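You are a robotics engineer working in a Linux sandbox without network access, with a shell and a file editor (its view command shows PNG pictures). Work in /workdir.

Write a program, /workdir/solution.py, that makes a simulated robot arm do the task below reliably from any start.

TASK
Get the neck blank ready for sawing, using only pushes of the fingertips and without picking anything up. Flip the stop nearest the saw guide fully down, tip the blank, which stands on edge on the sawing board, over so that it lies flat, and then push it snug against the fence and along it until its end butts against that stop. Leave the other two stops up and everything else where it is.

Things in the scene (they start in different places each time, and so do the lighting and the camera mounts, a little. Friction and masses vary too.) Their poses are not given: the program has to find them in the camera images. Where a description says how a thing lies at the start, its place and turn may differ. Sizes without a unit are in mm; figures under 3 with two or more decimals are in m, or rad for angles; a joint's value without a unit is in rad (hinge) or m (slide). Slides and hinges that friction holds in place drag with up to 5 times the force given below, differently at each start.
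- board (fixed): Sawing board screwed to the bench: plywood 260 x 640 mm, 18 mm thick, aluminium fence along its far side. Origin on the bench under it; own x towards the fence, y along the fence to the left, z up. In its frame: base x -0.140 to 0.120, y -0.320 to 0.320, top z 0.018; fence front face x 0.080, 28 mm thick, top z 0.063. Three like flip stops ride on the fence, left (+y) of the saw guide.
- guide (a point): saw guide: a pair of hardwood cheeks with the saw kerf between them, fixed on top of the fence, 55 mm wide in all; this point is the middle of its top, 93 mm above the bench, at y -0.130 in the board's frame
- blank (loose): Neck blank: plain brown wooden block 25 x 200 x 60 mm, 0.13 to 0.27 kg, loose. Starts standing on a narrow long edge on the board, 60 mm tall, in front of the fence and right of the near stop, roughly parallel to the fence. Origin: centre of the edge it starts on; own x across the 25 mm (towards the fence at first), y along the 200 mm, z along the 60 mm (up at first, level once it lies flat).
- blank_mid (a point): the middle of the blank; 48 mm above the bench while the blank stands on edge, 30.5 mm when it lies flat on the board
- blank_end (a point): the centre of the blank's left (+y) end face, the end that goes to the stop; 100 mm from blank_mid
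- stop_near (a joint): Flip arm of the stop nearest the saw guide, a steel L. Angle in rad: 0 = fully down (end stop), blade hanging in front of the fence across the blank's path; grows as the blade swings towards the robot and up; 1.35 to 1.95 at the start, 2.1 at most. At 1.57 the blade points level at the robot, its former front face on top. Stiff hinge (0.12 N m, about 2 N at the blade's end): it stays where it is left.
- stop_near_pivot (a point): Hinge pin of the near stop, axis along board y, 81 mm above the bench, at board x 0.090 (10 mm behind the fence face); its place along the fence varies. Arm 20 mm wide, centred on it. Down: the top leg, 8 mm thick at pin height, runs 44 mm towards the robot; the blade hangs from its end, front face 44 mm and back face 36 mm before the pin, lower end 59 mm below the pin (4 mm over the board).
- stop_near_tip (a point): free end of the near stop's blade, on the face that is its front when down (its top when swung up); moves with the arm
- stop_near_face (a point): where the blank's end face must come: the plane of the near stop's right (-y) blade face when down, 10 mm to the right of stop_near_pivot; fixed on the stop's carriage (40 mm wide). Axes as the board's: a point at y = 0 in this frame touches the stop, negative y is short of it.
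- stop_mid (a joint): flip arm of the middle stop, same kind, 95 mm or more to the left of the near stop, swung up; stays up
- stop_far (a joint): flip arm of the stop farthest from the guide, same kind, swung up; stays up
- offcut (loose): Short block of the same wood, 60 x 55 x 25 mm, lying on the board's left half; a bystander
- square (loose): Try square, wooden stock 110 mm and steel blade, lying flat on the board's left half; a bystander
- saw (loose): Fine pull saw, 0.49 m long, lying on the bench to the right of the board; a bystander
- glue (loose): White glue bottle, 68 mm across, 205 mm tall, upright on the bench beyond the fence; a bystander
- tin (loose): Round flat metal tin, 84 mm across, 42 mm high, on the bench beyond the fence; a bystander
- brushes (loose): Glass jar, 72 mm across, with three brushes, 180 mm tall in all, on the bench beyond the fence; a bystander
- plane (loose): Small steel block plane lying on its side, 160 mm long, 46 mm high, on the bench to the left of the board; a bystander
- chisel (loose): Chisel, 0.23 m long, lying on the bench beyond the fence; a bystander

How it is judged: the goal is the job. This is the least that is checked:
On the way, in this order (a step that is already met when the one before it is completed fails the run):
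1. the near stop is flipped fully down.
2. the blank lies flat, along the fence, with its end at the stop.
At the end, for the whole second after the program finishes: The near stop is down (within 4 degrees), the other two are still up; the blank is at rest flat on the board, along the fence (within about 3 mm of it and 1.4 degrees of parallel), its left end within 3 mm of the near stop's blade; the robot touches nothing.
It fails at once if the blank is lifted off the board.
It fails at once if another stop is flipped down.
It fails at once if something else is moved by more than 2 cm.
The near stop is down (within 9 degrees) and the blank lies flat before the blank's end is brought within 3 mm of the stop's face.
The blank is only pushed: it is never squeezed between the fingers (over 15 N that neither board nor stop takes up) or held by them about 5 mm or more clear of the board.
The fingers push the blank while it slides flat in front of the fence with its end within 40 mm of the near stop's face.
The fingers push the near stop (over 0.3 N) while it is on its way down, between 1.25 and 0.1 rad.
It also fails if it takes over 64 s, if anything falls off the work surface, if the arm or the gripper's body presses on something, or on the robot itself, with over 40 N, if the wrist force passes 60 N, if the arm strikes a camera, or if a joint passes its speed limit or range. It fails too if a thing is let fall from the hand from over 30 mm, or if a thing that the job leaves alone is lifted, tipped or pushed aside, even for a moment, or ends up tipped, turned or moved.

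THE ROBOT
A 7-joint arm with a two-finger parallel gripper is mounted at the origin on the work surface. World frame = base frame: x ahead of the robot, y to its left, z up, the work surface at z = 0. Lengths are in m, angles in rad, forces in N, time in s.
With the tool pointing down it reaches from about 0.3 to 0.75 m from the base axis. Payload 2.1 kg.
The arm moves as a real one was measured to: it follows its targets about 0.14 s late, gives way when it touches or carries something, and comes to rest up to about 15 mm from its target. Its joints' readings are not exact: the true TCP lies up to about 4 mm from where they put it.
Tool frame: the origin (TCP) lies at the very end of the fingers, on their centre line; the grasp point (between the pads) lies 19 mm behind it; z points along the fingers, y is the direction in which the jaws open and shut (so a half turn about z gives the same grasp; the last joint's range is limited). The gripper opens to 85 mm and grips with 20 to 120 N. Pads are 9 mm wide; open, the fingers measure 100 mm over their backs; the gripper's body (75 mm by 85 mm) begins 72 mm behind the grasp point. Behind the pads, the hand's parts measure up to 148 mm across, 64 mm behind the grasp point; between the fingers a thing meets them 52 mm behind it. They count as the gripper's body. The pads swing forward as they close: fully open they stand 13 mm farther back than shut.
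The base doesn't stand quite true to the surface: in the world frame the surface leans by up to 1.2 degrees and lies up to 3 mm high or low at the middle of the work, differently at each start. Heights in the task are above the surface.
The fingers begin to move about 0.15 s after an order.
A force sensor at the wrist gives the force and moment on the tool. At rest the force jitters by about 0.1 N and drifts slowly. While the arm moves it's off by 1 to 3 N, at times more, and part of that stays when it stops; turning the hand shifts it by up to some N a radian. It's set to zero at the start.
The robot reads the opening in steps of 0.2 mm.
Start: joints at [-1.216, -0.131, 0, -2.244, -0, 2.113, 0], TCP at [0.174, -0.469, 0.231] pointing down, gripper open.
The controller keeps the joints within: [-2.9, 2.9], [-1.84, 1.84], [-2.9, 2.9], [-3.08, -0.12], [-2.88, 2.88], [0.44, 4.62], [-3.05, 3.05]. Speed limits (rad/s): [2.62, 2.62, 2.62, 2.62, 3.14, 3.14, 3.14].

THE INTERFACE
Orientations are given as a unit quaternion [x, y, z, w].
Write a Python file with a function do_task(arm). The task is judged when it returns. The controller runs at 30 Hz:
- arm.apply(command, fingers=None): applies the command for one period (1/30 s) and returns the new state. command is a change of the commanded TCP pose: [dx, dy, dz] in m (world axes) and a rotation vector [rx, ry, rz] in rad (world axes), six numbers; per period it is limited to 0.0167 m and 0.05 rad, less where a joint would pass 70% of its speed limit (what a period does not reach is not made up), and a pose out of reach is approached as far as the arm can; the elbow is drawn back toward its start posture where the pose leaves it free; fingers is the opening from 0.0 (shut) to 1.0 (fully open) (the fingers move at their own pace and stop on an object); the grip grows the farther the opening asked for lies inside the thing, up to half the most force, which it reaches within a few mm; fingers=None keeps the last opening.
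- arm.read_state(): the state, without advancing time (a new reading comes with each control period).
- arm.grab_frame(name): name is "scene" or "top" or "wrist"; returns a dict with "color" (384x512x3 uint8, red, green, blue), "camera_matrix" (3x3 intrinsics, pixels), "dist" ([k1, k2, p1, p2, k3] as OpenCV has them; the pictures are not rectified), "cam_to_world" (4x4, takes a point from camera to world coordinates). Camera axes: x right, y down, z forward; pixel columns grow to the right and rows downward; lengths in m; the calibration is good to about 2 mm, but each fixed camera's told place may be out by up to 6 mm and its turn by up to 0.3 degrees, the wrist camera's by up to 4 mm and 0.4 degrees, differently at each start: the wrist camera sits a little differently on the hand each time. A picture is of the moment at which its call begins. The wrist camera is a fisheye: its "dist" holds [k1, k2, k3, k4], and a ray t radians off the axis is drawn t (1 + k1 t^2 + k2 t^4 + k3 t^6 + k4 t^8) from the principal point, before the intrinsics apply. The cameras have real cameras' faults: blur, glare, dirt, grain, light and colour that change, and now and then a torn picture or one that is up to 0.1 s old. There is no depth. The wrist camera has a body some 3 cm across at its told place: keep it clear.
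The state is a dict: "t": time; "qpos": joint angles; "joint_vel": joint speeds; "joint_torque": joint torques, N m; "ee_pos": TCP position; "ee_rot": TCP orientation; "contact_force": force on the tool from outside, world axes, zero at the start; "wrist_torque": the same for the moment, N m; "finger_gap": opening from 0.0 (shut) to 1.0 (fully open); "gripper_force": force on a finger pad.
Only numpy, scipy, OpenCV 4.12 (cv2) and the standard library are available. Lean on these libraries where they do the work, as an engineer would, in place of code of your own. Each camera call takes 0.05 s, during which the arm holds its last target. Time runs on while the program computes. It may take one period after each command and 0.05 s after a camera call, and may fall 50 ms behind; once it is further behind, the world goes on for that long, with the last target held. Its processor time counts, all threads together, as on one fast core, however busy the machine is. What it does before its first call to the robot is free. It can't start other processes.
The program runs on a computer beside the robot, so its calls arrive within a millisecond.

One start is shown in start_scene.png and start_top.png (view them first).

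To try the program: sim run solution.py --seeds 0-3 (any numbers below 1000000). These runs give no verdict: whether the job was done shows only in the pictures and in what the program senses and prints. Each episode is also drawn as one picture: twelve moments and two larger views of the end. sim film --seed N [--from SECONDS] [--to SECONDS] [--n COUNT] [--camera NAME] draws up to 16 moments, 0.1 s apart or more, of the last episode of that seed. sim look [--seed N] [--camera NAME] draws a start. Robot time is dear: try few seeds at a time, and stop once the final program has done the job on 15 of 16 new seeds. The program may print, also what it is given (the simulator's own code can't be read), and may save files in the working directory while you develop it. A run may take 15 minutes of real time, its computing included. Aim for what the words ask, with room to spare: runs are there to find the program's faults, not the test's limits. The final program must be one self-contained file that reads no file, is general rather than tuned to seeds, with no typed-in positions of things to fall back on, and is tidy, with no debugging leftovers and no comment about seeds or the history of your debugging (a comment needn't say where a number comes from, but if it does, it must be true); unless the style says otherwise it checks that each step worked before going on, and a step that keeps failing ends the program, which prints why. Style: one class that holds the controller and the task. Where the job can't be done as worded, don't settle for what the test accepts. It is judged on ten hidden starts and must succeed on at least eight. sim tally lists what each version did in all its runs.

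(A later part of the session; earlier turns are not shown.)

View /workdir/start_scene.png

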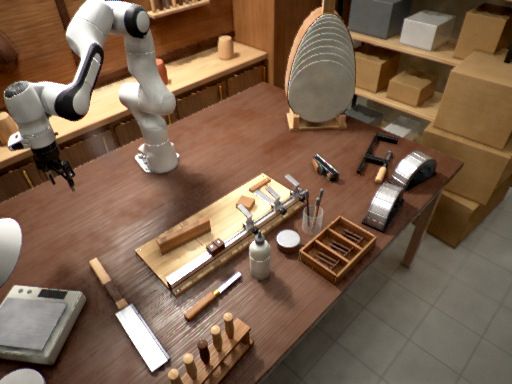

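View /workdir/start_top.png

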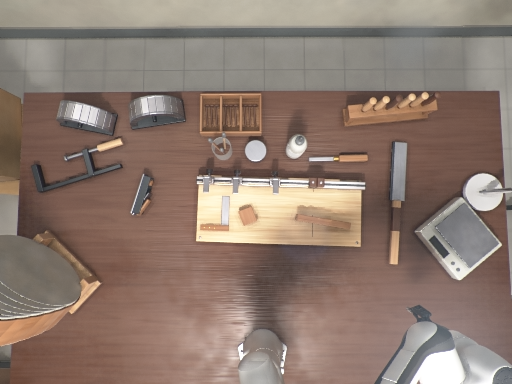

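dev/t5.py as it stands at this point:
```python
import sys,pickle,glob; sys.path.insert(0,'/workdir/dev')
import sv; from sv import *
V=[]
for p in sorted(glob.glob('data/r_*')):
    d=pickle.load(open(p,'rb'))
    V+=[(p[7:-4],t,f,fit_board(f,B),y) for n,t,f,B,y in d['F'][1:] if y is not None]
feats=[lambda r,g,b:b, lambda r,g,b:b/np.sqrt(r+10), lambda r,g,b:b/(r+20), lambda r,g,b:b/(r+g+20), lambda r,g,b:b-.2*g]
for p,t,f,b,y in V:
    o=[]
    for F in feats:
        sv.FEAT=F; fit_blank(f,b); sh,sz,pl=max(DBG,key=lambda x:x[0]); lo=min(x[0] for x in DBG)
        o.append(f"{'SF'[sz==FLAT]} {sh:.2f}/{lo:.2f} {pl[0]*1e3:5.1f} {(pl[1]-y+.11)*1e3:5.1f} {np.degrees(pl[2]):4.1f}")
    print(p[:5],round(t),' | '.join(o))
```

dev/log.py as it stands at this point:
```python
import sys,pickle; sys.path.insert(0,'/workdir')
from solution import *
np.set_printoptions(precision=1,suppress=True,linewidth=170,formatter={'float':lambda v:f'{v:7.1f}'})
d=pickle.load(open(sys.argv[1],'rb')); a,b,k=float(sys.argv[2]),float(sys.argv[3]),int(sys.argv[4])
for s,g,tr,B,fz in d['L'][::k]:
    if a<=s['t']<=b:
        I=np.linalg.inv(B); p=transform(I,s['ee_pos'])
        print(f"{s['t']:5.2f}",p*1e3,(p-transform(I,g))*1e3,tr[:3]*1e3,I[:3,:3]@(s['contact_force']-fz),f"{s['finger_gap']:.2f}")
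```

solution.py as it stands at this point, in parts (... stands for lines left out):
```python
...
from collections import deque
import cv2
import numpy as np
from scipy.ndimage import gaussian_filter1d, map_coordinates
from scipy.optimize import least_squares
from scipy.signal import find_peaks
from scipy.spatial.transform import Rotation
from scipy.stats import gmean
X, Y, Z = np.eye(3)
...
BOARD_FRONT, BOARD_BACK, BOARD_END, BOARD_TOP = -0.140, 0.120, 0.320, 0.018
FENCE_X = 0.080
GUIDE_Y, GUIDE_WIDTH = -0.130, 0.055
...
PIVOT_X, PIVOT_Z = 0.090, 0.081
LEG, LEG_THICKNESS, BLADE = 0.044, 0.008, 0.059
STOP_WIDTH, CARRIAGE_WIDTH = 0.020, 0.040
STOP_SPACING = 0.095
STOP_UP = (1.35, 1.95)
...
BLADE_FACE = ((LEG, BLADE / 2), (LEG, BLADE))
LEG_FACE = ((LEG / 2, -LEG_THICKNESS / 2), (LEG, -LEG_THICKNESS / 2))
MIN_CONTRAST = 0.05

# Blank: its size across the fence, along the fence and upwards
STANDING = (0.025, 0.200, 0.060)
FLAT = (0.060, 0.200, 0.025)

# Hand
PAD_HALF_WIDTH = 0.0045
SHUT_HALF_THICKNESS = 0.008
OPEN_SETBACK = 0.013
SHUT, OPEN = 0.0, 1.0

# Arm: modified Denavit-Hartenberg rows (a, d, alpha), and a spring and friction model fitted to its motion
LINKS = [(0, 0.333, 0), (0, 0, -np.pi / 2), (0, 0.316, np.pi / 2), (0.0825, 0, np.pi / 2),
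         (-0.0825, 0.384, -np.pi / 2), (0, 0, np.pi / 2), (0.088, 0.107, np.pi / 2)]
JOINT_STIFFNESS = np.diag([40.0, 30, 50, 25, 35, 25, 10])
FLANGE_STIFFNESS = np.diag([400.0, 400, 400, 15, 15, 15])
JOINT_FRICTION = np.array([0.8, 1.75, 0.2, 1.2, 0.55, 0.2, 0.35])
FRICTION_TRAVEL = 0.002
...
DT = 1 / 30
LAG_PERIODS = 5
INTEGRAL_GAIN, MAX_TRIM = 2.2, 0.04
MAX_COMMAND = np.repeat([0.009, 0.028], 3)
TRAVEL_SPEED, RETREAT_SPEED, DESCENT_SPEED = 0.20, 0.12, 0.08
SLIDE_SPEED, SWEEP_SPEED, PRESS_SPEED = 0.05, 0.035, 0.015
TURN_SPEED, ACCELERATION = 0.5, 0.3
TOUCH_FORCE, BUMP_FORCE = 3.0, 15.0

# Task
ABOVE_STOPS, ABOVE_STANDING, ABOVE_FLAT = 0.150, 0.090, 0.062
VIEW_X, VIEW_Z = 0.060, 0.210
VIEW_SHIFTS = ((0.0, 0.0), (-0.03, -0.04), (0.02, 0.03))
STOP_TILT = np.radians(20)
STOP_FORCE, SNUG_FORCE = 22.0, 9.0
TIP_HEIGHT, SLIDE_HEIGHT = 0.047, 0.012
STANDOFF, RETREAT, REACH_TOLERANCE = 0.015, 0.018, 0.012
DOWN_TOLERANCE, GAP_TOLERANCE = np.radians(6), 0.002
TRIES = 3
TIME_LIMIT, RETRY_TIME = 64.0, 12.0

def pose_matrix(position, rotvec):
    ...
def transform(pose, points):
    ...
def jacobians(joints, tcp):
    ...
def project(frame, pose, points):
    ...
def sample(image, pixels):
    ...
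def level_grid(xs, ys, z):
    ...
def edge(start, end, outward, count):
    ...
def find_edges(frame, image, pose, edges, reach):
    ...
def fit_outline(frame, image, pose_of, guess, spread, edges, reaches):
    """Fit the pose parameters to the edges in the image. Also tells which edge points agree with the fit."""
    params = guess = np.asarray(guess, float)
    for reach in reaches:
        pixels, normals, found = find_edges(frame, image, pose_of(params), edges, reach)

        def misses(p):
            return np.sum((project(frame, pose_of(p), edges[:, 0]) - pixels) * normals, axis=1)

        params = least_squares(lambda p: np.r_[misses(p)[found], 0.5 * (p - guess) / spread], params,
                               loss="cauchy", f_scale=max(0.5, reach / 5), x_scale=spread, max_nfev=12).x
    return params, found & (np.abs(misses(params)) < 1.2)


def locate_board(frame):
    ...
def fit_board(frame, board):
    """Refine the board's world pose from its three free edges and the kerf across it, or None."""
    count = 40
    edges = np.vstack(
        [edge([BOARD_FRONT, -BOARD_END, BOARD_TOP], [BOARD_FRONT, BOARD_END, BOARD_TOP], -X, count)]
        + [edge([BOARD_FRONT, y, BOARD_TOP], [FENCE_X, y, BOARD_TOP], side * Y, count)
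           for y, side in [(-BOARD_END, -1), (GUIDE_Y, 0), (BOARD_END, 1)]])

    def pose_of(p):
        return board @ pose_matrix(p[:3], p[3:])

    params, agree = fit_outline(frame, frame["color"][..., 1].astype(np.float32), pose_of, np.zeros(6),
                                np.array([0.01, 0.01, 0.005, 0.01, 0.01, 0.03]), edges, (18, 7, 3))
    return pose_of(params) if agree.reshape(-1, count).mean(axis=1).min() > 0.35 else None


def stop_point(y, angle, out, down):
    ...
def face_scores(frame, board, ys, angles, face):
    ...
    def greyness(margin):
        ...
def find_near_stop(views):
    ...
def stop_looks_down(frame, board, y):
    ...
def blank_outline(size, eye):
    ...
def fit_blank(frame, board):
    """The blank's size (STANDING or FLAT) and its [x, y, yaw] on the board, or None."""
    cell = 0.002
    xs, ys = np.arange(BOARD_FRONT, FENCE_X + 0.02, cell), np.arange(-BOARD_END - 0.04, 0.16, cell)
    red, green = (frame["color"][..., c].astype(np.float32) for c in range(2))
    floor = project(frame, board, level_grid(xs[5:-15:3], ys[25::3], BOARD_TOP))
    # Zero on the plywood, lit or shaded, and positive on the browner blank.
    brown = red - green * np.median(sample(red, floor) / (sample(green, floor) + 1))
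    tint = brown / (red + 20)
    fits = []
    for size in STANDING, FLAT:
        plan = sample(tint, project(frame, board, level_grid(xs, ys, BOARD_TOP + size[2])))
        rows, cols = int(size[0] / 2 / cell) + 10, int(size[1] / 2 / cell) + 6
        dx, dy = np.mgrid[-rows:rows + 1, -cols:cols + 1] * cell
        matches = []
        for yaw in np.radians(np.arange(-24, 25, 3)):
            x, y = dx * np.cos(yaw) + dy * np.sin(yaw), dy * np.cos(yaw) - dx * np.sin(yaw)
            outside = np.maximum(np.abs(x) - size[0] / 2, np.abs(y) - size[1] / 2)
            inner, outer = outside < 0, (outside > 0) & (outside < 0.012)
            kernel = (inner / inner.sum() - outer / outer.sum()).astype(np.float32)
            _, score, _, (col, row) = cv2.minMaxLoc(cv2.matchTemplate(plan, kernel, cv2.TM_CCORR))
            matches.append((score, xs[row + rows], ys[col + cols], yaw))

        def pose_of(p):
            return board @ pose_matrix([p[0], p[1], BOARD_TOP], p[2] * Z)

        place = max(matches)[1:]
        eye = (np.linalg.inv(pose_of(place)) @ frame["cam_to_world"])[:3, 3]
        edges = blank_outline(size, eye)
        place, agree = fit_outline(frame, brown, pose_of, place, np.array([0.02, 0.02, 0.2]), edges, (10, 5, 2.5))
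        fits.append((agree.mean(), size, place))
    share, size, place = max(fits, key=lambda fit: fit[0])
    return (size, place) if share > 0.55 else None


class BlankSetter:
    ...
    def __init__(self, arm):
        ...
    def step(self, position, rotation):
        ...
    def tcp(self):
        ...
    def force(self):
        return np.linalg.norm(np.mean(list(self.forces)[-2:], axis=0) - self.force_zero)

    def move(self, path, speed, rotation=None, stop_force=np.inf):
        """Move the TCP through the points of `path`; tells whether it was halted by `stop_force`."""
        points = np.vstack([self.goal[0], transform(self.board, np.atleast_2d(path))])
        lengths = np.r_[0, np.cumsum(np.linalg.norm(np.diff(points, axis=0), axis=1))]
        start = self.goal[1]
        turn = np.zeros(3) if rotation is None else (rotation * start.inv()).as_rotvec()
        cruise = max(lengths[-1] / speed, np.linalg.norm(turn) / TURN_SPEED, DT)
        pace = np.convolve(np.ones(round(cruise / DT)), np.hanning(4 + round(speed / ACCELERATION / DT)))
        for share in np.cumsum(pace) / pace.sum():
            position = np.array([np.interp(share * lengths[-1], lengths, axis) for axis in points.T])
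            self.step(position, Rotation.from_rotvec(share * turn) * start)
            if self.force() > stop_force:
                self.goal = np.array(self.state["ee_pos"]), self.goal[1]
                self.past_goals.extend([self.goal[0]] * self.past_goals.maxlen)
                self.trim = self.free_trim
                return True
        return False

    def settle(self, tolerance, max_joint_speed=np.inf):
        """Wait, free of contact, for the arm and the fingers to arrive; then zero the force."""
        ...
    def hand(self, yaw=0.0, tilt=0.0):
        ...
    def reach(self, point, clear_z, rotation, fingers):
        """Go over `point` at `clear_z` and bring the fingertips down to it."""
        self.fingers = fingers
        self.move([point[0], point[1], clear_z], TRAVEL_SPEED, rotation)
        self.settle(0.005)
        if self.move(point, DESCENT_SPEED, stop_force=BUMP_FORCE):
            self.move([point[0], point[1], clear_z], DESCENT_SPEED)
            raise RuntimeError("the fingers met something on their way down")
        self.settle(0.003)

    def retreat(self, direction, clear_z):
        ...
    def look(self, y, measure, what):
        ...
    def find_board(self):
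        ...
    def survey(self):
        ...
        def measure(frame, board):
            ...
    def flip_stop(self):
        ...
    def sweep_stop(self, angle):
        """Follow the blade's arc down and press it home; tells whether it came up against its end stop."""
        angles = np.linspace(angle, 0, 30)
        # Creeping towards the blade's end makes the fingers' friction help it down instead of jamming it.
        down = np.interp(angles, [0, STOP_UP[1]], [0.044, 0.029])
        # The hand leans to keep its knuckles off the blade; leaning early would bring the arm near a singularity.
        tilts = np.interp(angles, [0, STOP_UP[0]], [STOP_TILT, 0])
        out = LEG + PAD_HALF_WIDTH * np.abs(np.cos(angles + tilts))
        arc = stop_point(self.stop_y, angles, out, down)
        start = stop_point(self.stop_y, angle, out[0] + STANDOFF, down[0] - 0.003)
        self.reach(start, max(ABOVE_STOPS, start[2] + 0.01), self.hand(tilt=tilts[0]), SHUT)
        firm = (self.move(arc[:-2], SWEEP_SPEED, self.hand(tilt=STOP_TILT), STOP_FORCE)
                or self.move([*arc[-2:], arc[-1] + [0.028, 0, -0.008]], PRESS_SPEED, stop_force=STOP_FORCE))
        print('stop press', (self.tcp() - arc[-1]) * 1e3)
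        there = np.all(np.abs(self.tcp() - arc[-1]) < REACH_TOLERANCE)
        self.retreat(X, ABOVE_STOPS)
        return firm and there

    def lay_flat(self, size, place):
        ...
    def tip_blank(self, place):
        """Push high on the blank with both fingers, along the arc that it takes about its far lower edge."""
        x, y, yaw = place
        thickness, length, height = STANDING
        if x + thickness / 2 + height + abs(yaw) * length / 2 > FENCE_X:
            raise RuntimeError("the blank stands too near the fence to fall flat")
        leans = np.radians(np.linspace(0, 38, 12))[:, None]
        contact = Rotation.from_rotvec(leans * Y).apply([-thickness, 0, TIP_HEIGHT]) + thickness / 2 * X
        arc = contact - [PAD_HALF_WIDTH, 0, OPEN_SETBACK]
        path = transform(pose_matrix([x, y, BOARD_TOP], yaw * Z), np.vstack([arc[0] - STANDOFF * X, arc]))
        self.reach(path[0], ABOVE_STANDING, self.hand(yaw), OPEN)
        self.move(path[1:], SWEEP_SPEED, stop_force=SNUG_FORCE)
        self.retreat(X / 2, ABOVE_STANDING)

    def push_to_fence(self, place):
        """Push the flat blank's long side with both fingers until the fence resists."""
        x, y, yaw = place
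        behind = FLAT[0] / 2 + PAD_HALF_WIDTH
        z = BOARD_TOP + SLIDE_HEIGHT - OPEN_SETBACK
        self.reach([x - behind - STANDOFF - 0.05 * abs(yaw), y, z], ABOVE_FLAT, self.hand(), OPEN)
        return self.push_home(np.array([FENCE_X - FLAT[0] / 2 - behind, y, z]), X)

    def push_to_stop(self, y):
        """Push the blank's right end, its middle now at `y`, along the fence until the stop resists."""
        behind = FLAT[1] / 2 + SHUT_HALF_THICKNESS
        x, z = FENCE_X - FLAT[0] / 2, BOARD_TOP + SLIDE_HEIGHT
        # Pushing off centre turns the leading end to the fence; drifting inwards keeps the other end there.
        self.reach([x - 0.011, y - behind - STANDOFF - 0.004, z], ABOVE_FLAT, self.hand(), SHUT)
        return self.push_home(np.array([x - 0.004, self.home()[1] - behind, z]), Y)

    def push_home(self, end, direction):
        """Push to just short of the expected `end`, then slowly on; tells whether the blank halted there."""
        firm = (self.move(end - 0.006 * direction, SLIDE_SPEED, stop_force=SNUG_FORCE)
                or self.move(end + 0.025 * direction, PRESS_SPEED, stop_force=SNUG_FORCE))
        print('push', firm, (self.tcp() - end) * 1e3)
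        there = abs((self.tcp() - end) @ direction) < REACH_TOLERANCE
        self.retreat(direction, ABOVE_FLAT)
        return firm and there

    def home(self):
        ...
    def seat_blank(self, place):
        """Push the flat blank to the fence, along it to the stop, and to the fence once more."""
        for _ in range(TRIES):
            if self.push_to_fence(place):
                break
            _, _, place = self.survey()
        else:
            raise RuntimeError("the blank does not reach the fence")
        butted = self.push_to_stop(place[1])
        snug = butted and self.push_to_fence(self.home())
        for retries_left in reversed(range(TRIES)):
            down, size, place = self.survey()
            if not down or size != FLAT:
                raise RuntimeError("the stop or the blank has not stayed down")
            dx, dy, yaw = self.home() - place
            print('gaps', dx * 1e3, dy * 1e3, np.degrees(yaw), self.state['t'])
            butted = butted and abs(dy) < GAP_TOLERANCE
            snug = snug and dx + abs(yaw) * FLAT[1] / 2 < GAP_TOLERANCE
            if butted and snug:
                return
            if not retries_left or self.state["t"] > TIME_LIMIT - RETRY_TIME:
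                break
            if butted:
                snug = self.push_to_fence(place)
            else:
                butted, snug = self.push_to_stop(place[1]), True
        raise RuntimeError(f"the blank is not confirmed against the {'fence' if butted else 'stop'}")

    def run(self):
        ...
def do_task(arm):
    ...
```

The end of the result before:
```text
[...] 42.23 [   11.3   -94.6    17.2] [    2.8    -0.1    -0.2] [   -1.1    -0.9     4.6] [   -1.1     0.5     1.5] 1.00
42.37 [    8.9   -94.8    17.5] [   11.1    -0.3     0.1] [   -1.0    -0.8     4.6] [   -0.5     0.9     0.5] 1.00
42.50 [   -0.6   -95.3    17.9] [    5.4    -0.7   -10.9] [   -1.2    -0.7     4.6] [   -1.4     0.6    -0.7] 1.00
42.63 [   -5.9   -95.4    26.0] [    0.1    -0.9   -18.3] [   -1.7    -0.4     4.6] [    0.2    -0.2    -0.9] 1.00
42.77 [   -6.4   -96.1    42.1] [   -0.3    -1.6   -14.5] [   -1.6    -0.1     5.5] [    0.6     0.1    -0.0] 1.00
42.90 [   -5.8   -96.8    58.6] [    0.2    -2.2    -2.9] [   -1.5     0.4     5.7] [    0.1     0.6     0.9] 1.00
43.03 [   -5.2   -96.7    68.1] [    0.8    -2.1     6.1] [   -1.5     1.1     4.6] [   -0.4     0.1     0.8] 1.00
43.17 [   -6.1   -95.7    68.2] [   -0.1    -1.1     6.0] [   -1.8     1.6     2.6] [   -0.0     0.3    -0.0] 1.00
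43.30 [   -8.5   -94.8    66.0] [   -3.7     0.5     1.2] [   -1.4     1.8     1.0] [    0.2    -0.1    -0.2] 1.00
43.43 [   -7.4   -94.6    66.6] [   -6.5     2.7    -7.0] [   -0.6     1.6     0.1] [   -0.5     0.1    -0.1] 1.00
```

```bash
cd /workdir; python3 - <<'E'
s=open('solution.py').read()
a=s.index('    xs, ys = np.arange(BOARD_FRONT, FENCE_X + 0.02'); b=s.index('    fits = []')
s=s[:a]+'''    xs, ys = np.arange(BOARD_FRONT, FENCE_X + 0.03, cell), np.arange(-BOARD_END - 0.04, 0.16, cell)
    red, green, blue = cv2.GaussianBlur(frame["color"].astype(np.float32), None, 0.6).transpose(2, 0, 1)
    chroma = np.abs(red - blue) + 15
    floor = project(frame, board, level_grid(xs[5:-20:3], ys[25::3], BOARD_TOP))
    # Hue is much the same all over the plywood, lit or shaded; the blank is redder.
    hue = (red - green) / chroma
    hue = np.clip(hue - np.median(sample(hue, floor)), 0, 0.3)
'''+s[b:]
s=s.replace("sample(tint,","sample(hue,").replace("fit_outline(frame, brown,","fit_outline(frame, hue,")
s=s.replace('''        edges = blank_outline(size, eye)
''','''        edges = blank_outline(size, eye)
        if place[0] + size[0] / 2 > FENCE_X - 0.015:
            # The fence mirrors the blank, which hides the edge next to it.
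            edges = edges[(edges[:, 2, 0] <= 0) | (edges[:, 1, 1] == 0)]
''')
open('solution.py','w').write(s)
s=s.replace("fit_outline(frame, hue, pose_of, place","fit_outline(frame, FEAT(red,green,blue,hue,chroma), pose_of, place").replace("    share, size, place = max(fits","    DBG[:]=fits; IM[:]=[hue]\n    share, size, place = max(fits")
open('dev/sv.py','w').write(s+"\nDBG=[];IM=[]\n")
E
sed -i 's/^feats=.*/feats=[lambda r,g,b,h,c:h, lambda r,g,b,h,c:h*c, lambda r,g,b,h,c:h*np.sqrt(c)]; I=[]/' dev/t5.py; cat >> dev/t5.py <<'E'
    I.append((IM[0][70:250,100:400]*800).astype(np.uint8))
cv2.imwrite('m1.png',np.vstack([np.hstack(I[i:i+4]) for i in range(0,16,4)]))
E
python3 dev/t5.py
```

View /workdir/m1.png

```text
0.478 18 S 0.94/0.38 -51.8 -80.3 -4.5 | S 0.87/0.38 -52.3 -80.5 -4.6 | S 0.94/0.38 -52.0 -80.4 -4.6
0.478 19 S 0.63/0.38 -52.3 -80.2 -4.6 | S 0.56/0.38 -51.8 -80.3 -3.8 | S 0.57/0.38 -51.8 -80.2 -3.9
0.478 27 F 1.00/0.49  -8.8 -82.5 -4.1 | F 1.00/0.49  -8.9 -82.6 -4.0 | F 1.00/0.49  -8.9 -82.7 -4.1
0.478 51 F 0.95/0.44  51.1   0.0  0.0 | F 0.96/0.44  51.2   0.3  0.0 | F 0.96/0.44  51.2   0.1  0.0
0.494 16 S 1.00/0.43 -31.1 -83.8 -5.5 | S 1.00/0.44 -31.3 -83.6 -5.5 | S 1.00/0.44 -31.2 -83.6 -5.5
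0.494 24 F 1.00/0.50  11.2 -87.3 -5.4 | F 1.00/0.50  11.4 -87.2 -5.5 | F 1.00/0.50  11.3 -87.3 -5.5
0.494 44 F 1.00/0.45  50.6   0.3  0.1 | F 1.00/0.46  51.2   0.5  0.1 | F 1.00/0.45  50.8   0.4  0.1
0.526 19 S 1.00/0.32 -30.4 -58.3  1.9 | S 0.99/0.25 -30.9 -58.4  1.9 | S 0.99/0.25 -30.6 -58.4  1.9
0.526 26 F 0.99/0.49  11.7 -57.1  1.7 | F 0.96/0.47  11.3 -57.2  1.7 | F 0.97/0.47  11.5 -57.1  1.7
0.526 45 F 1.00/0.45  50.9   0.9 -0.3 | F 1.00/0.46  51.2   0.7 -0.3 | F 1.00/0.44  51.0   0.9 -0.3
0.537 19 S 0.99/0.57 -49.0 -71.1 -3.7 | S 0.87/0.58 -49.1 -71.0 -3.7 | S 0.90/0.57 -49.1 -71.0 -3.7
0.537 26 F 1.00/0.48  -5.9 -73.7 -3.5 | F 1.00/0.48  -5.7 -73.7 -3.5 | F 1.00/0.48  -5.8 -73.7 -3.5
0.537 48 F 0.95/0.49  51.7   1.0 -0.1 | F 0.96/0.50  52.0   1.2 -0.1 | F 0.96/0.46  51.9   1.1 -0.1
0.537 48 F 0.98/0.48  51.9   1.0 -0.0 | F 0.95/0.49  52.3   1.2  0.0 | F 0.96/0.49  52.1   1.2 -0.1
0.537 48 F 0.93/0.46  51.7   1.0 -0.1 | F 0.95/0.48  52.1   1.2 -0.1 | F 0.93/0.46  51.9   1.1 -0.1
0.537 49 F 0.88/0.43  54.1   0.5  0.2 | F 0.84/0.40  54.6   0.6  0.3 | F 0.88/0.42  54.3   0.6  0.3
0.537 49 F 0.95/0.48  53.9   1.1  0.6 | F 0.86/0.45  54.7   1.2  0.4 | F 0.88/0.45  54.3   1.1  0.4
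0.537 49 F 0.88/0.46  54.3   0.8 -0.0 | F 0.84/0.40  54.9   1.1  0.2 | F 0.84/0.44  54.6   1.0  0.1
0.537 51 F 0.95/0.54  50.7   0.8 -0.2 | F 0.91/0.54  51.0   1.4 -0.1 | F 0.95/0.54  50.8   1.4 -0.1
0.537 51 F 0.91/0.51  50.8   1.4 -0.2 | F 0.91/0.55  51.1   1.5 -0.1 | F 0.91/0.54  50.9   1.4 -0.2
0.537 51 F 0.89/0.52  50.9   1.4 -0.1 | F 0.86/0.56  51.2   1.6 -0.1 | F 0.86/0.54  51.0   1.6 -0.1
```

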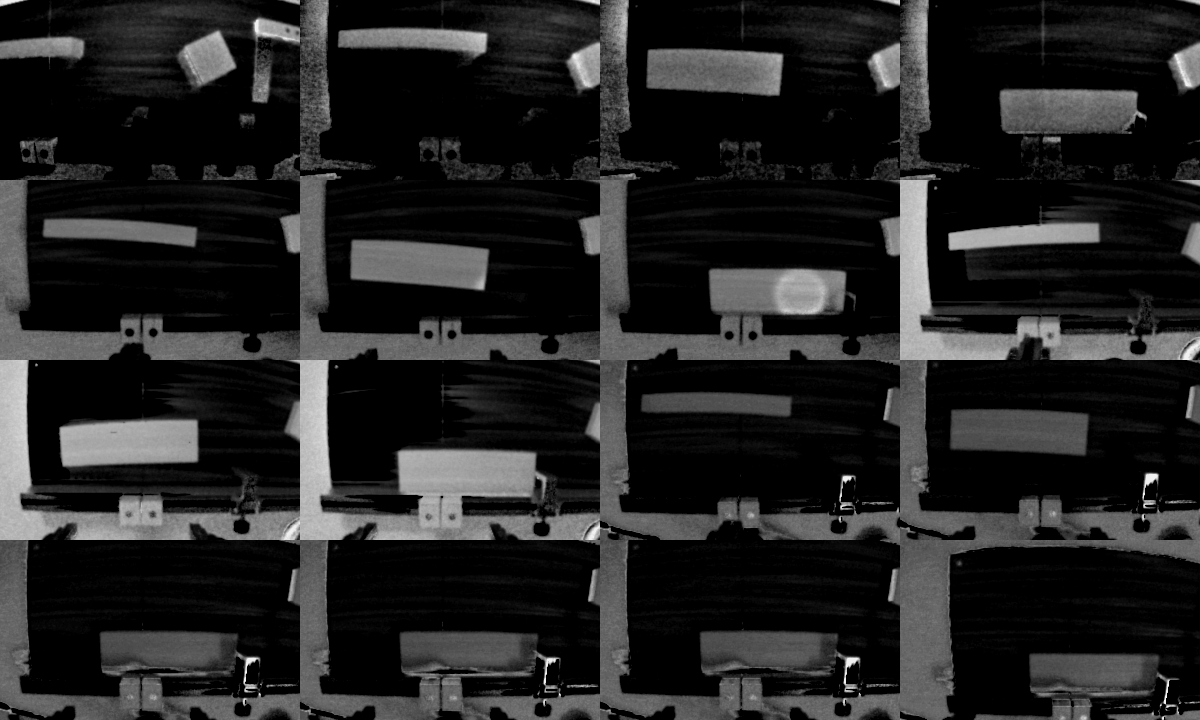

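```bash
cd /workdir; python3 - <<'E'
s=open('solution.py').read()
def rep(a,b):
    global s
    assert a in s,a
    s=s.replace(a,b)
rep("np.abs(misses(params)) < 1.2","np.abs(misses(params)) < 1.5")
rep('''    share, size, place = max(fits, key=lambda fit: fit[0])
    return (size, place) if share > 0.55 else None''','''    (other_share, _, _), (share, size, place) = sorted(fits, key=lambda fit: fit[0])
    return (size, place) if share > max(0.55, other_share + 0.1) else None''')
rep('''    chroma = np.abs(red - blue) + 15
''','')
rep("(red - green) / chroma","(red - green) / (np.abs(red - blue) + 15)")
rep('''PAD_HALF_WIDTH = 0.0045
SHUT_HALF_THICKNESS = 0.008
''','''PAD_HALF_WIDTH = 0.0045
# How far the fingers stand out from the TCP where they meet the blank's upper edge: across and along the jaws
FINGER_HALF_WIDTH, SHUT_HALF_THICKNESS = 0.0085, 0.005
''')
rep("behind = FLAT[0] / 2 + PAD_HALF_WIDTH","behind = FLAT[0] / 2 + FINGER_HALF_WIDTH")
rep("y - behind - STANDOFF - 0.004","y - behind - 1.5 * STANDOFF")
rep("np.vstack([arc[0] - STANDOFF * X, arc])","np.vstack([start, arc])")
rep('''        path = transform(pose_matrix([x, y''','''        start = arc[0] - (STANDOFF + FINGER_HALF_WIDTH - PAD_HALF_WIDTH) * X
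        path = transform(pose_matrix([x, y''')
rep("np.mean(list(self.forces)[-2:], axis=0)","np.mean(list(self.forces)[-4:], axis=0)")
rep("TOUCH_FORCE, BUMP_FORCE = 3.0, 15.0","TOUCH_FORCE, BUMP_FORCE = 3.0, 10.0")
rep("STOP_FORCE, SNUG_FORCE = 22.0, 9.0","STOP_FORCE, JAM_FORCE, SNUG_FORCE = 20.0, 18.0, 11.0")
rep("SLIDE_SPEED, stop_force=SNUG_FORCE","SLIDE_SPEED, stop_force=JAM_FORCE")
rep("butted and abs(dy) < GAP_TOLERANCE","butted and dy < GAP_TOLERANCE")
rep('''        """Go over `point` at `clear_z` and bring the fingertips down to it."""''','''        """Go over `point` at `clear_z` and lower the fingertips to it; tells whether the way was free."""''')
rep('''            raise RuntimeError("the fingers met something on their way down")
        self.settle(0.003)
''','''            return False
        self.settle(0.003)
        return True
''')
rep('''        self.reach(start, max(ABOVE_STOPS, start[2] + 0.01), self.hand(tilt=tilts[0]), SHUT)
''','''        if not self.reach(start, max(ABOVE_STOPS, start[2] + 0.01), self.hand(tilt=tilts[0]), SHUT):
            return False
''')
rep('''        self.reach(path[0], ABOVE_STANDING, self.hand(yaw), OPEN)
        self.move(path[1:], SWEEP_SPEED, stop_force=SNUG_FORCE)
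        self.retreat(X / 2, ABOVE_STANDING)
''','''        if self.reach(path[0], ABOVE_STANDING, self.hand(yaw), OPEN):
            self.move(path[1:], SWEEP_SPEED, stop_force=SNUG_FORCE)
            self.retreat(X, ABOVE_STANDING)
''')
rep('''        self.reach([x - behind - STANDOFF - 0.05 * abs(yaw), y, z], ABOVE_FLAT, self.hand(), OPEN)
        return self.push_home(np.array([FENCE_X - FLAT[0] / 2 - behind, y, z]), X)''','''        start = [x - behind - STANDOFF - OPEN_HALF_SPAN * abs(yaw), y, z]
        return self.push(start, np.array([FENCE_X - FLAT[0] / 2 - behind, y, z]), X, OPEN)''')
rep('''        self.reach([x - 0.011, y - behind - 1.5 * STANDOFF, z], ABOVE_FLAT, self.hand(), SHUT)
        return self.push_home(np.array([x - 0.004, self.home()[1] - behind, z]), Y)''','''        start = [x - 0.011, y - behind - 1.5 * STANDOFF, z]
        return self.push(start, np.array([x - 0.004, self.home()[1] - behind, z]), Y, SHUT)''')
rep('''    def push_home(self, end, direction):
        """Push to just short of the expected `end`, then slowly on; tells whether the blank halted there."""
''','''    def push(self, start, end, direction, fingers):
        """Push to just short of the expected `end`, then slowly on; tells whether the blank halted there."""
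        if not self.reach(start, ABOVE_FLAT, self.hand(), fingers):
            return False
''')
rep("OPEN_SETBACK = 0.013","OPEN_SETBACK, OPEN_HALF_SPAN = 0.013, 0.050")
open('solution.py','w').write(s)
E
python3 - <<'E'
import sys,pickle,glob; sys.path.insert(0,'/workdir')
from solution import *
for p in sorted(glob.glob('/workdir/data/r_*')):
    d=pickle.load(open(p,'rb')); print([ (lambda r: r and 'SF'[r[0]==FLAT])(fit_blank(f,fit_board(f,B))) for n,t,f,B,y in d['F'][1:]])
E
cat solution.py dev/wrap.py > dev/run.py; sim run dev/run.py --seeds 5-8
```

```text
['S', 'S', 'S', 'S', 'F', 'F']
['S', 'S', 'S', 'F', 'F']
['S', 'S', 'S', 'F', 'F']
['S', 'S', 'S', 'F', 'F', 'F', 'F', 'F', 'F', 'F', 'F', 'F', 'F']
seed 5: ran (49.18 s, 0.45 s of it while the program computed)
  peaks (forces smoothed over 0.04 s; joint_speed as a share of its limit): {'wrist_N': 20.93, 'joint_speed': 0.28}
  printed:
    stop 0.017500000000000085 1.3900000000000001
    stop press [ 2.711 -0.152 -5.52 ]
    leg -2.864788975654109 0.29051915
    standing [-0.045 -0.168 -0.132]
    leg -1.7188733853924616 0.29900387
    flat [-0.003 -0.173 -0.128]
    push True [ 3.041 -0.249  1.291]
    push True [-0.011 -1.877 -0.375]
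    push True [ 2.845 -0.254  0.239]
    leg -1.7188733853924616 0.3588268
    gaps -1.9311894900829047 0.32184139280647117 -0.25889738833566356 47.75
    Done: the stop is down and the blank lies against it and the fence.
    /workdir/data/r_0.459_0.036.pkl
seed 6: ran (50.38 s, 0.54 s of it while the program computed)
  peaks (forces smoothed over 0.04 s; joint_speed as a share of its limit): {'wrist_N': 20.68, 'joint_speed': 0.27}
  printed:
    stop 0.028000000000000094 1.5400000000000003
    stop press [ 0.165 -0.451 -8.382]
    leg -1.7188733853924616 0.17656429
    standing [-0.054 -0.178 -0.023]
    leg -2.2918311805232854 0.17273885
    flat [-0.012 -0.179 -0.014]
    push True [ 0.227 -0.288 -1.618]
    push True [-0.324 -0.864 -0.489]
    push True [ 1.002 -0.278  0.194]
    leg -1.145915590261638 0.2090992
    gaps -0.6204021582465608 -0.8543133092710486 -0.6596889009209479 48.925
    Done: the stop is down and the blank lies against it and the fence.
    /workdir/data/r_0.472_-0.001.pkl
seed 7: ran (51.14 s, 0.68 s of it while the program computed)
  peaks (forces smoothed over 0.04 s; joint_speed as a share of its limit): {'wrist_N': 21.04, 'joint_speed': 0.25}
  printed:
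    stop 0.038500000000000104 1.8100000000000005
    stop press [-1.104 -0.898 -3.513]
    leg 9.54166404439055e-15 0.19950336
    standing [-0.03  -0.157  0.148]
    leg 9.54166404439055e-15 0.20989463
    flat [ 0.012 -0.151  0.149]
    push True [-1.087 -0.466  0.112]
    push True [0.553 1.219 0.811]
    push True [-0.642 -0.516 -0.019]
    leg -0.5729577951308142 0.24369958
    gaps -0.7027269969041572 -1.0646857462696668 -0.05877268341362073 49.7
    Done: the stop is down and the blank lies against it and the fence.
    /workdir/data/r_0.523_0.056.pkl
seed 8: ran (48.96 s, 0.46 s of it while the program computed)
  peaks (forces smoothed over 0.04 s; joint_speed as a share of its limit): {'wrist_N': 23.87, 'joint_speed': 0.34}
  printed:
    stop 0.016500000000000084 1.5700000000000003
    stop press [-0.303  0.958 -6.593]
    leg 0.5729577951308332 0.20873956
    standing [-0.049 -0.165  0.043]
    leg -1.7188733853924616 0.1835699
    flat [-0.007 -0.163  0.043]
    push True [ 0.06  -0.559  1.152]
    push True [-0.02   0.92   0.124]
    push True [-0.43  -0.373  0.266]
    leg -1.145915590261638 0.2433498
    gaps -0.802685319288593 -0.7534062920072082 0.10326740976873533 47.525
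    Done: the stop is down and the blank lies against it and the fence.
    /workdir/data/r_0.574_0.020.pkl
seed 5 drawn, picture: /workdir/pics/film_13_5.png
seed 6 drawn, picture: /workdir/pics/film_13_6.png
seed 7 drawn, picture: /workdir/pics/film_13_7.png
seed 8 drawn, picture: /workdir/pics/film_13_8.png
4 run
```

```bash
cd /workdir; python3 dev/log.py data/r_0.472_-0.001.pkl 8 15.5 5 | cut -c1-130; cat > dev/t6.py <<'E'
import sys,pickle,glob; sys.path.insert(0,'/workdir')
from solution import *
rows=[];plots=[]
for p in sys.argv[1:]:
    d=pickle.load(open(p,'rb'))
    n,t,f,B,y=d['F'][-1]; b=fit_board(f,B); k=3
    im=cv2.resize(f['color'][...,::-1],None,fx=k,fy=k,interpolation=cv2.INTER_CUBIC)
    P=b@pose_matrix([.05,y-.11,.018],0*Z); e=blank_outline(FLAT,(np.linalg.inv(P)@f['cam_to_world'])[:3,3])
    for u in project(f,P,e[:,0]): cv2.circle(im,tuple(np.round(u*k+1).astype(int)),1,(255,0,0),-1)
    pl=np.full((280,900,3),255,np.uint8); T=np.array([s['t'] for s,*_ in d['L']]); F=np.array([B[:3,:3].T@(s['contact_force']-fz) for s,g,tr,B,fz in d['L']])
    for v in -20,-10,0,10,20: cv2.line(pl,(0,140-v*6),(900,140-v*6),(200,200,200))
    for c,col in enumerate([(0,0,255),(0,160,0),(255,0,0)]): cv2.polylines(pl,[np.c_[T*17,140-F[:,c]*6].astype(np.int32)],False,col)
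    rows.append(np.hstack([im[440:720,520:1150],pl])); print(p,[round(x[1],1) for x in d['F']])
cv2.imwrite('m1.png',np.vstack(rows))
E
python3 dev/t6.py data/r_0.459* data/r_0.472* data/r_0.523* data/r_0.574*
```

View /workdir/m1.png

```text
 8.00 [   57.1     3.3   199.8] [   -1.8    -7.1    13.8] [   -1.6    -2.1     3.5] [    0.4    -0.6    -0.1] 0.40
 8.17 [   58.2    11.9   182.4] [   -0.8    -8.8    17.5] [   -1.2    -2.0     3.5] [    0.5     0.2     1.0] 0.11
 8.33 [   58.2    22.5   160.5] [   -0.9    -4.2     7.8] [   -0.9    -1.9     3.3] [   -0.3     0.1     0.7] 0.00
 8.50 [   57.9    28.9   146.9] [   -1.2     0.9    -3.2] [   -0.5    -2.2     4.3] [   -0.2     0.7    -0.9] 0.00
 8.67 [   58.0    29.1   145.1] [   -1.0     1.1    -4.9] [   -0.1    -2.8     6.2] [   -0.0     0.0     0.2] 0.00
 8.83 [   59.7    27.4   146.4] [    0.7    -0.6    -3.4] [    0.1    -2.9     7.9] [    0.2    -0.2    -0.1] 0.00
 9.00 [   61.0    27.0   147.5] [    2.0    -1.0     3.7] [   -0.5    -2.6     8.9] [    0.1     0.1     0.1] 0.00
 9.17 [   59.8    27.5   145.8] [    0.8    -0.5     6.5] [   -1.0    -2.2     8.8] [    0.1    -0.3     0.5] 0.00
 9.33 [   58.3    27.9   142.7] [   -0.8    -0.1     3.4] [   -1.1    -2.1     7.3] [    0.5    -0.3    -0.3] 0.00
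 9.50 [   58.0    27.9   140.8] [   -1.0    -0.1     2.0] [   -0.7    -2.1     6.3] [   -0.2    -0.1     0.1] 0.00
 9.67 [   59.1    27.9   139.4] [    0.9    -0.1     5.4] [   -0.5    -2.1     5.9] [    0.3     0.2     0.2] 0.00
 9.83 [   59.2    27.9   134.9] [    2.0    -0.1     6.6] [   -0.8    -2.0     5.3] [   -0.4     0.3     0.6] 0.00
10.00 [   57.3    27.9   128.5] [    2.3    -0.1     5.3] [   -1.1    -2.0     4.6] [   -0.5     0.4    -0.3] 0.00
10.17 [   54.5    28.0   122.8] [    4.2    -0.0     2.8] [   -1.1    -2.0     4.3] [   -1.5     0.3    10.3] 0.00
10.33 [   52.8    28.0   122.9] [    7.0     0.0     6.9] [   -1.7    -1.9     3.7] [    1.4     0.2     2.3] -0.00
10.50 [   52.6    28.1   122.9] [   10.7     0.1    11.2] [   -3.6    -1.9     1.7] [    2.6     0.8     5.2] -0.00
10.67 [   51.9    28.2   122.4] [   13.5     0.2    15.4] [   -6.9    -1.9    -1.7] [    3.3    -0.3     6.5] -0.00
10.83 [   46.6    28.4   116.8] [   11.1     0.4    14.8] [  -10.8    -1.9    -5.9] [    2.4    -0.3     7.7] -0.00
11.00 [   39.4    28.6   108.0] [    6.4     0.6    11.3] [  -13.4    -2.0    -9.3] [    2.0     0.7     8.4] -0.00
11.17 [   31.7    28.4    98.1] [    0.6     0.4     7.0] [  -14.3    -2.2   -11.2] [    1.9     0.7     7.5] -0.00
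11.33 [   25.4    27.8    89.0] [   -4.4    -0.2     3.5] [  -13.2    -2.3   -11.6] [   -0.7     1.5     6.6] -0.00
11.50 [   23.3    27.5    80.2] [   -5.8    -0.5     0.5] [  -11.0    -2.2   -10.8] [   -1.3     1.3     6.3] -0.00
11.67 [   23.1    27.3    73.2] [   -5.8    -0.7    -0.6] [   -8.7    -2.1    -9.1] [   -1.2     1.5     6.1] -0.00
11.83 [   23.6    27.3    68.0] [   -5.6    -0.7     0.0] [   -6.6    -1.9    -7.2] [   -1.8     1.7     5.9] -0.00
12.00 [   24.5    27.4    63.4] [   -5.6    -0.6     1.2] [   -4.7    -1.7    -5.7] [   -3.5     1.7     5.7] -0.00
12.17 [   25.7    27.4    58.4] [   -5.9    -0.6     1.9] [   -3.0    -1.6    -4.6] [   -3.1     2.5     5.4] -0.00
12.33 [   27.6    27.7    53.3] [   -6.0    -0.3     2.2] [   -1.3    -1.4    -3.8] [   -2.9     0.7     5.0] -0.00
12.50 [   30.1    27.8    47.9] [   -6.1    -0.2     2.2] [    0.3    -1.4    -3.0] [   -3.6     0.8     4.7] -0.00
12.67 [   32.1    27.8    42.1] [   -5.5    -0.2    -1.0] [    1.8    -1.4    -2.3] [   -4.9    -0.1     4.0] -0.00
12.83 [   32.2    27.7    37.7] [   -5.8    -0.3    -4.8] [    3.7    -1.3    -0.9] [   -5.9     1.0     2.7] -0.00
13.00 [   33.7    27.7    35.9] [   -5.6    -0.3    -4.5] [    5.5    -1.3     1.3] [   -6.4     0.8     2.1] -0.00
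13.17 [   35.2    27.7    34.3] [   -5.6    -0.3    -4.1] [    7.2    -1.2     3.4] [   -6.0     1.3     1.5] -0.00
13.33 [   36.6    27.7    32.8] [   -5.9    -0.3    -4.0] [    8.8    -1.1     5.4] [   -6.7     0.2     0.9] -0.00
13.50 [   37.9    27.7    31.6] [   -7.0    -0.3    -4.4] [   10.5    -1.0     7.2] [   -7.8     1.1     0.3] -0.00
13.67 [   39.1    27.7    30.7] [   -8.3    -0.3    -4.7] [   12.6    -1.0     9.1] [   -8.0     0.5    -0.5] -0.00
13.83 [   40.6    27.6    29.5] [   -9.2    -0.4    -5.3] [   15.1    -0.9    11.1] [   -8.7     0.3    -0.7] -0.00
14.00 [   41.7    27.6    28.5] [  -10.5    -0.4    -5.5] [   17.9    -0.9    13.3] [  -15.7     0.4     5.5] -0.00
14.17 [   41.9    27.6    28.5] [  -12.7    -0.4    -4.8] [   21.4    -0.8    15.4] [  -18.2     0.2     7.8] -0.00
14.33 [   41.8    27.5    28.5] [   -0.1    -0.0    -0.1] [   -2.6    -1.9     2.7] [  -17.9     0.5     7.5] -0.00
14.50 [   40.8    27.1    27.8] [    2.3    -0.4    -0.8] [   -2.5    -1.9     2.8] [    0.2     1.1    -0.2] -0.00
14.67 [   34.0    23.0    26.2] [   10.0    -4.5    -2.4] [   -1.8    -1.0     3.2] [    0.4    -0.8    -0.3] 0.00
14.83 [   24.1    25.4    29.2] [    0.2    -2.1   -19.2] [   -1.3     0.4     4.1] [   -0.6    -0.2    -1.4] 0.00
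15.00 [   24.2    26.8    47.8] [    0.3    -0.7   -20.6] [   -1.2     0.9     5.9] [   -1.1    -0.2     0.3] 0.00
15.17 [   25.5    28.3    73.0] [    1.6     0.8   -15.3] [   -1.5     1.0     6.8] [    0.2     1.1    -0.5] 0.00
15.33 [   24.9    30.6    96.1] [    1.0     3.1   -12.1] [   -2.1     0.4     6.0] [   -0.5    -0.2    -0.3] 0.00
15.50 [   23.5    31.7   115.0] [   -0.5     4.2   -13.0] [   -2.3    -0.9     4.7] [   -0.1    -0.1    -0.5] 0.00
data/r_0.459_0.036.pkl [0.1, 4.7, 7.3, 18.4, 26.1, 47.8]
data/r_0.472_-0.001.pkl [0.1, 4.6, 7.3, 18.8, 26.6, 49.0]
data/r_0.523_0.056.pkl [0.1, 5.0, 7.6, 7.8, 8.0, 19.9, 27.4, 49.8]
data/r_0.574_0.020.pkl [0.1, 5.2, 7.3, 18.2, 25.8, 47.6]
```

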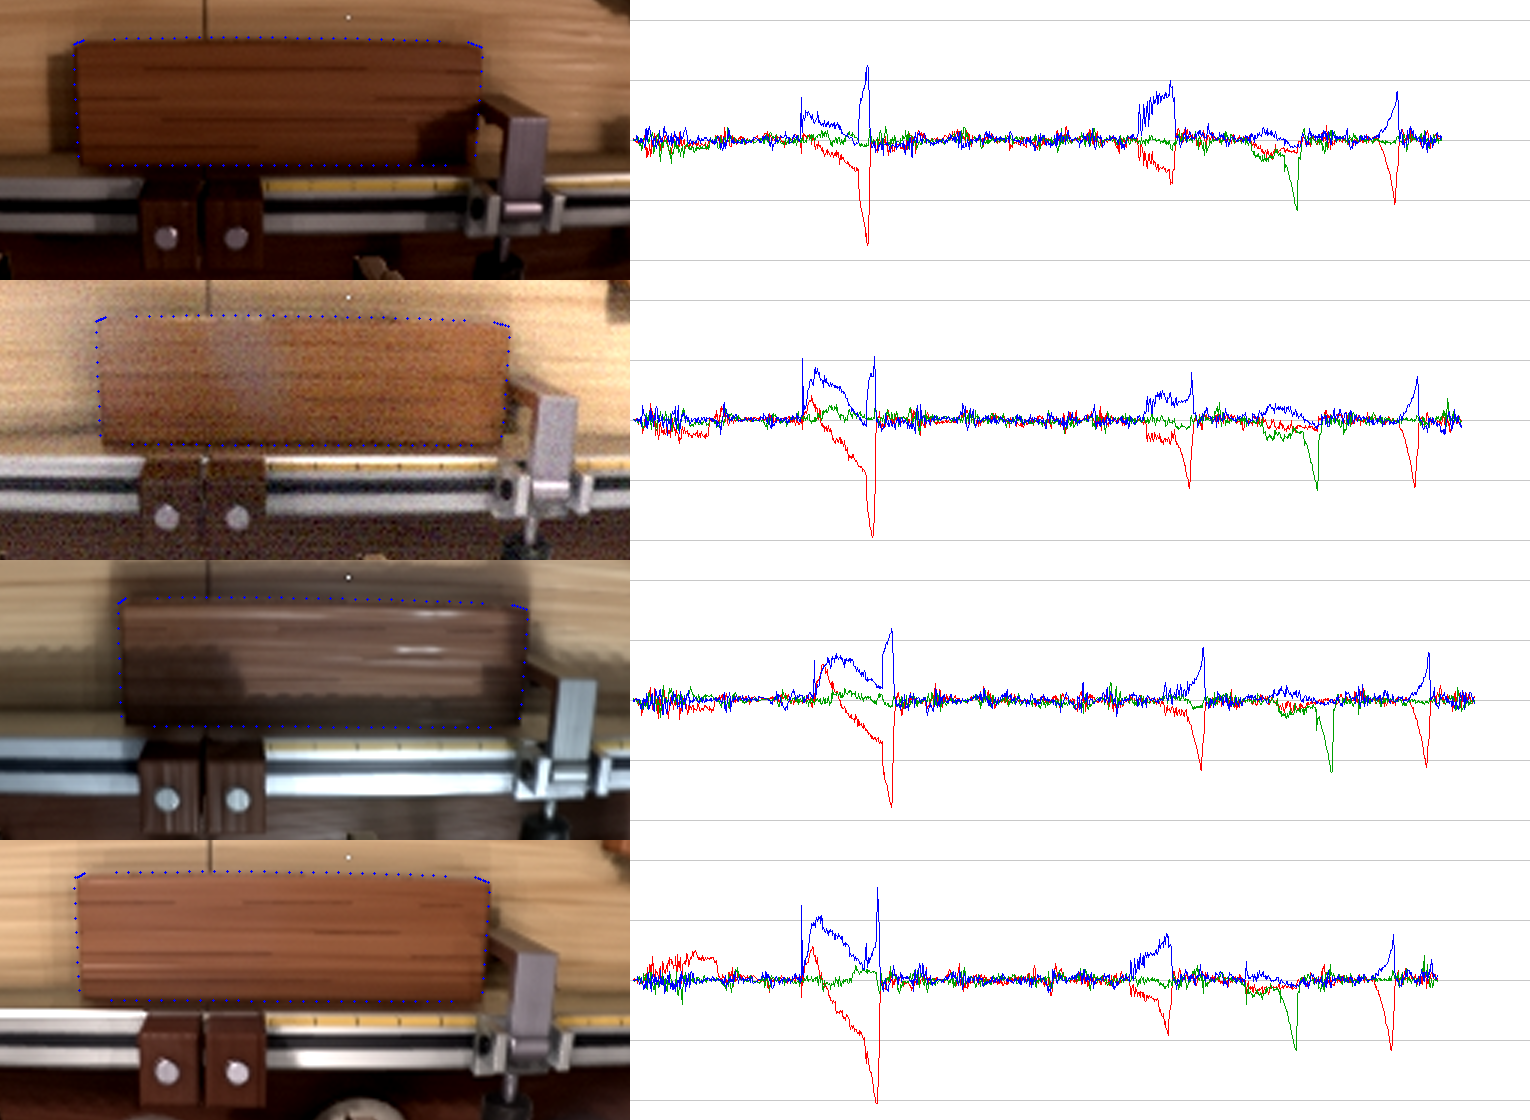

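```bash
cd /workdir; cat > dev/t7.py <<'E'
import sys,pickle,glob; sys.path.insert(0,'/workdir')
import solution as S
from solution import *
src=open('solution.py').read().replace("    return pose_of(params) if agree","    print('   agree',agree.reshape(-1, count).mean(axis=1),end='')\n    return pose_of(params) if agree"); G={}; exec(src,G)
I=[]
for p in sorted(glob.glob('data/r_*')):
    d=pickle.load(open(p,'rb')); print(p)
    for n,t,f,B,y in d['F'][1:]:
        b=G['fit_board'](f,B)
        if y is None and b is not None:
            ys=np.arange(-.0825,.13,.0005); an=np.arange(1.3,2,.03); sc=face_scores(f,b,ys,an,BLADE_FACE); pr=sc.max(1); pk,_=find_peaks(pr,distance=50)
            print([(round(ys[k]*1e3),round(float(an[sc[k].argmax()]),2),round(float(pr[k]),2)) for k in pk if pr[k]>.03],end='')
        print()
        if '0.523' in p: I.append(f['color'][:280,:,::-1])
cv2.imwrite('m1.png',cv2.resize(np.vstack([np.hstack(I[:2]),np.hstack(I[2:4])]),None,fx=1.5,fy=1.5))
E
python3 dev/t7.py
```

View /workdir/m1.png

```text
data/r_0.459_0.036.pkl
   agree [1.   1.   0.85 1.  ][(-74, 1.96, 0.03), (18, 1.36, 0.33), (61, 1.99, 0.03), (89, 1.99, 0.04), (115, 1.99, 0.06)]
   agree [1.    1.    0.85  0.975][(-65, 1.9, 0.03), (-11, 1.9, 0.07), (18, 1.39, 0.32), (86, 1.99, 0.05), (127, 1.9, 0.03)]
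   agree [1.    1.    0.825 0.975]
   agree [1.   1.   0.65 1.  ]
   agree [1.    1.    0.775 0.975]
data/r_0.472_-0.001.pkl
   agree [1.   1.   0.85 1.  ][(-54, 1.96, 0.06), (-7, 1.99, 0.05), (28, 1.54, 0.16), (82, 1.99, 0.05)]
   agree [1.    0.85  0.875 1.   ][(-74, 1.99, 0.06), (-18, 1.99, 0.06), (28, 1.54, 0.18), (86, 1.99, 0.04)]
   agree [1.    1.    0.825 1.   ]
   agree [1.  1.  0.7 1. ]
   agree [1.   1.   0.75 1.  ]
data/r_0.478_0.042.pkl
   agree [1.    1.    0.825 1.   ][(-50, 1.96, 0.05), (-10, 1.96, 0.07), (20, 1.57, 0.24), (53, 1.96, 0.03), (82, 1.96, 0.06), (127, 1.99, 0.03)]
   agree [1.   0.85 0.85 1.  ][(-76, 1.93, 0.05), (19, 1.6, 0.31), (49, 1.99, 0.04), (111, 1.99, 0.09)]
   agree [1.    0.85  0.825 1.   ]
   agree [1.    1.    0.825 1.   ]
   agree [1.    1.    0.675 1.   ]
   agree [1.    1.    0.775 1.   ]
data/r_0.494_-0.066.pkl
   agree [1.   1.   0.85 0.95][(32, 1.39, 0.13)]
   agree [1.    1.    0.875 0.975][(-64, 1.99, 0.04), (2, 1.99, 0.03), (33, 1.39, 0.21)]
   agree [1.   1.   0.85 1.  ]
   agree [1.    1.    0.675 0.975]
   agree [1.    1.    0.775 0.95 ]
data/r_0.523_0.056.pkl
   agree [1.    1.    0.85  0.975][(39, 1.81, 0.14), (98, 1.99, 0.04)]
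   agree [1.    1.    0.825 1.   ][(-64, 1.99, 0.06), (120, 1.99, 0.04)]
   agree [1.   1.   0.85 1.  ][(-80, 1.9, 0.04), (118, 1.81, 0.03)]
   agree [1.    1.    0.825 1.   ][(-66, 1.99, 0.04)]
   agree [1.    1.    0.825 0.975]
   agree [1.    1.    0.675 1.   ]
   agree [1.    1.    0.775 1.   ]
data/r_0.526_0.027.pkl
   agree [1.    1.    0.875 1.   ][(15, 1.48, 0.21), (92, 1.99, 0.04)]
   agree [1.   1.   0.85 1.  ][(-64, 1.99, 0.04), (-23, 1.99, 0.03), (17, 1.48, 0.27), (45, 1.99, 0.04), (124, 1.99, 0.04)]
   agree [1.   1.   0.85 1.  ]
   agree [1.   1.   0.65 1.  ]
   agree [1.    1.    0.775 1.   ]
data/r_0.537_0.057.pkl
   agree [1.    1.    0.825 1.   ][(-14, 1.93, 0.05), (19, 1.45, 0.29), (94, 1.96, 0.03)]
   agree [1.   1.   0.85 1.  ][(-68, 1.9, 0.05), (-17, 1.99, 0.05), (20, 1.45, 0.37), (113, 1.99, 0.05)]
   agree [1.    1.    0.85  0.975]
   agree [1.    1.    0.675 1.   ]
   agree [1.    1.    0.775 1.   ]
   agree [1.    1.    0.775 1.   ]
   agree [1.    1.    0.775 1.   ]
   agree [1.    1.    0.775 1.   ]
   agree [1.    1.    0.775 1.   ]
   agree [1.    1.    0.775 0.975]
   agree [1.    1.    0.775 1.   ]
   agree [1.    1.    0.775 0.975]
   agree [1.    1.    0.775 1.   ]
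data/r_0.574_0.020.pkl
   agree [1.   1.   0.85 1.  ][(-18, 1.99, 0.05), (16, 1.57, 0.22), (97, 1.99, 0.05)]
   agree [1.    1.    0.825 1.   ][(-63, 1.99, 0.06), (17, 1.57, 0.26)]
   agree [1.   1.   0.85 1.  ]
   agree [1.    1.    0.675 1.   ]
   agree [1.    1.    0.775 1.   ]
```

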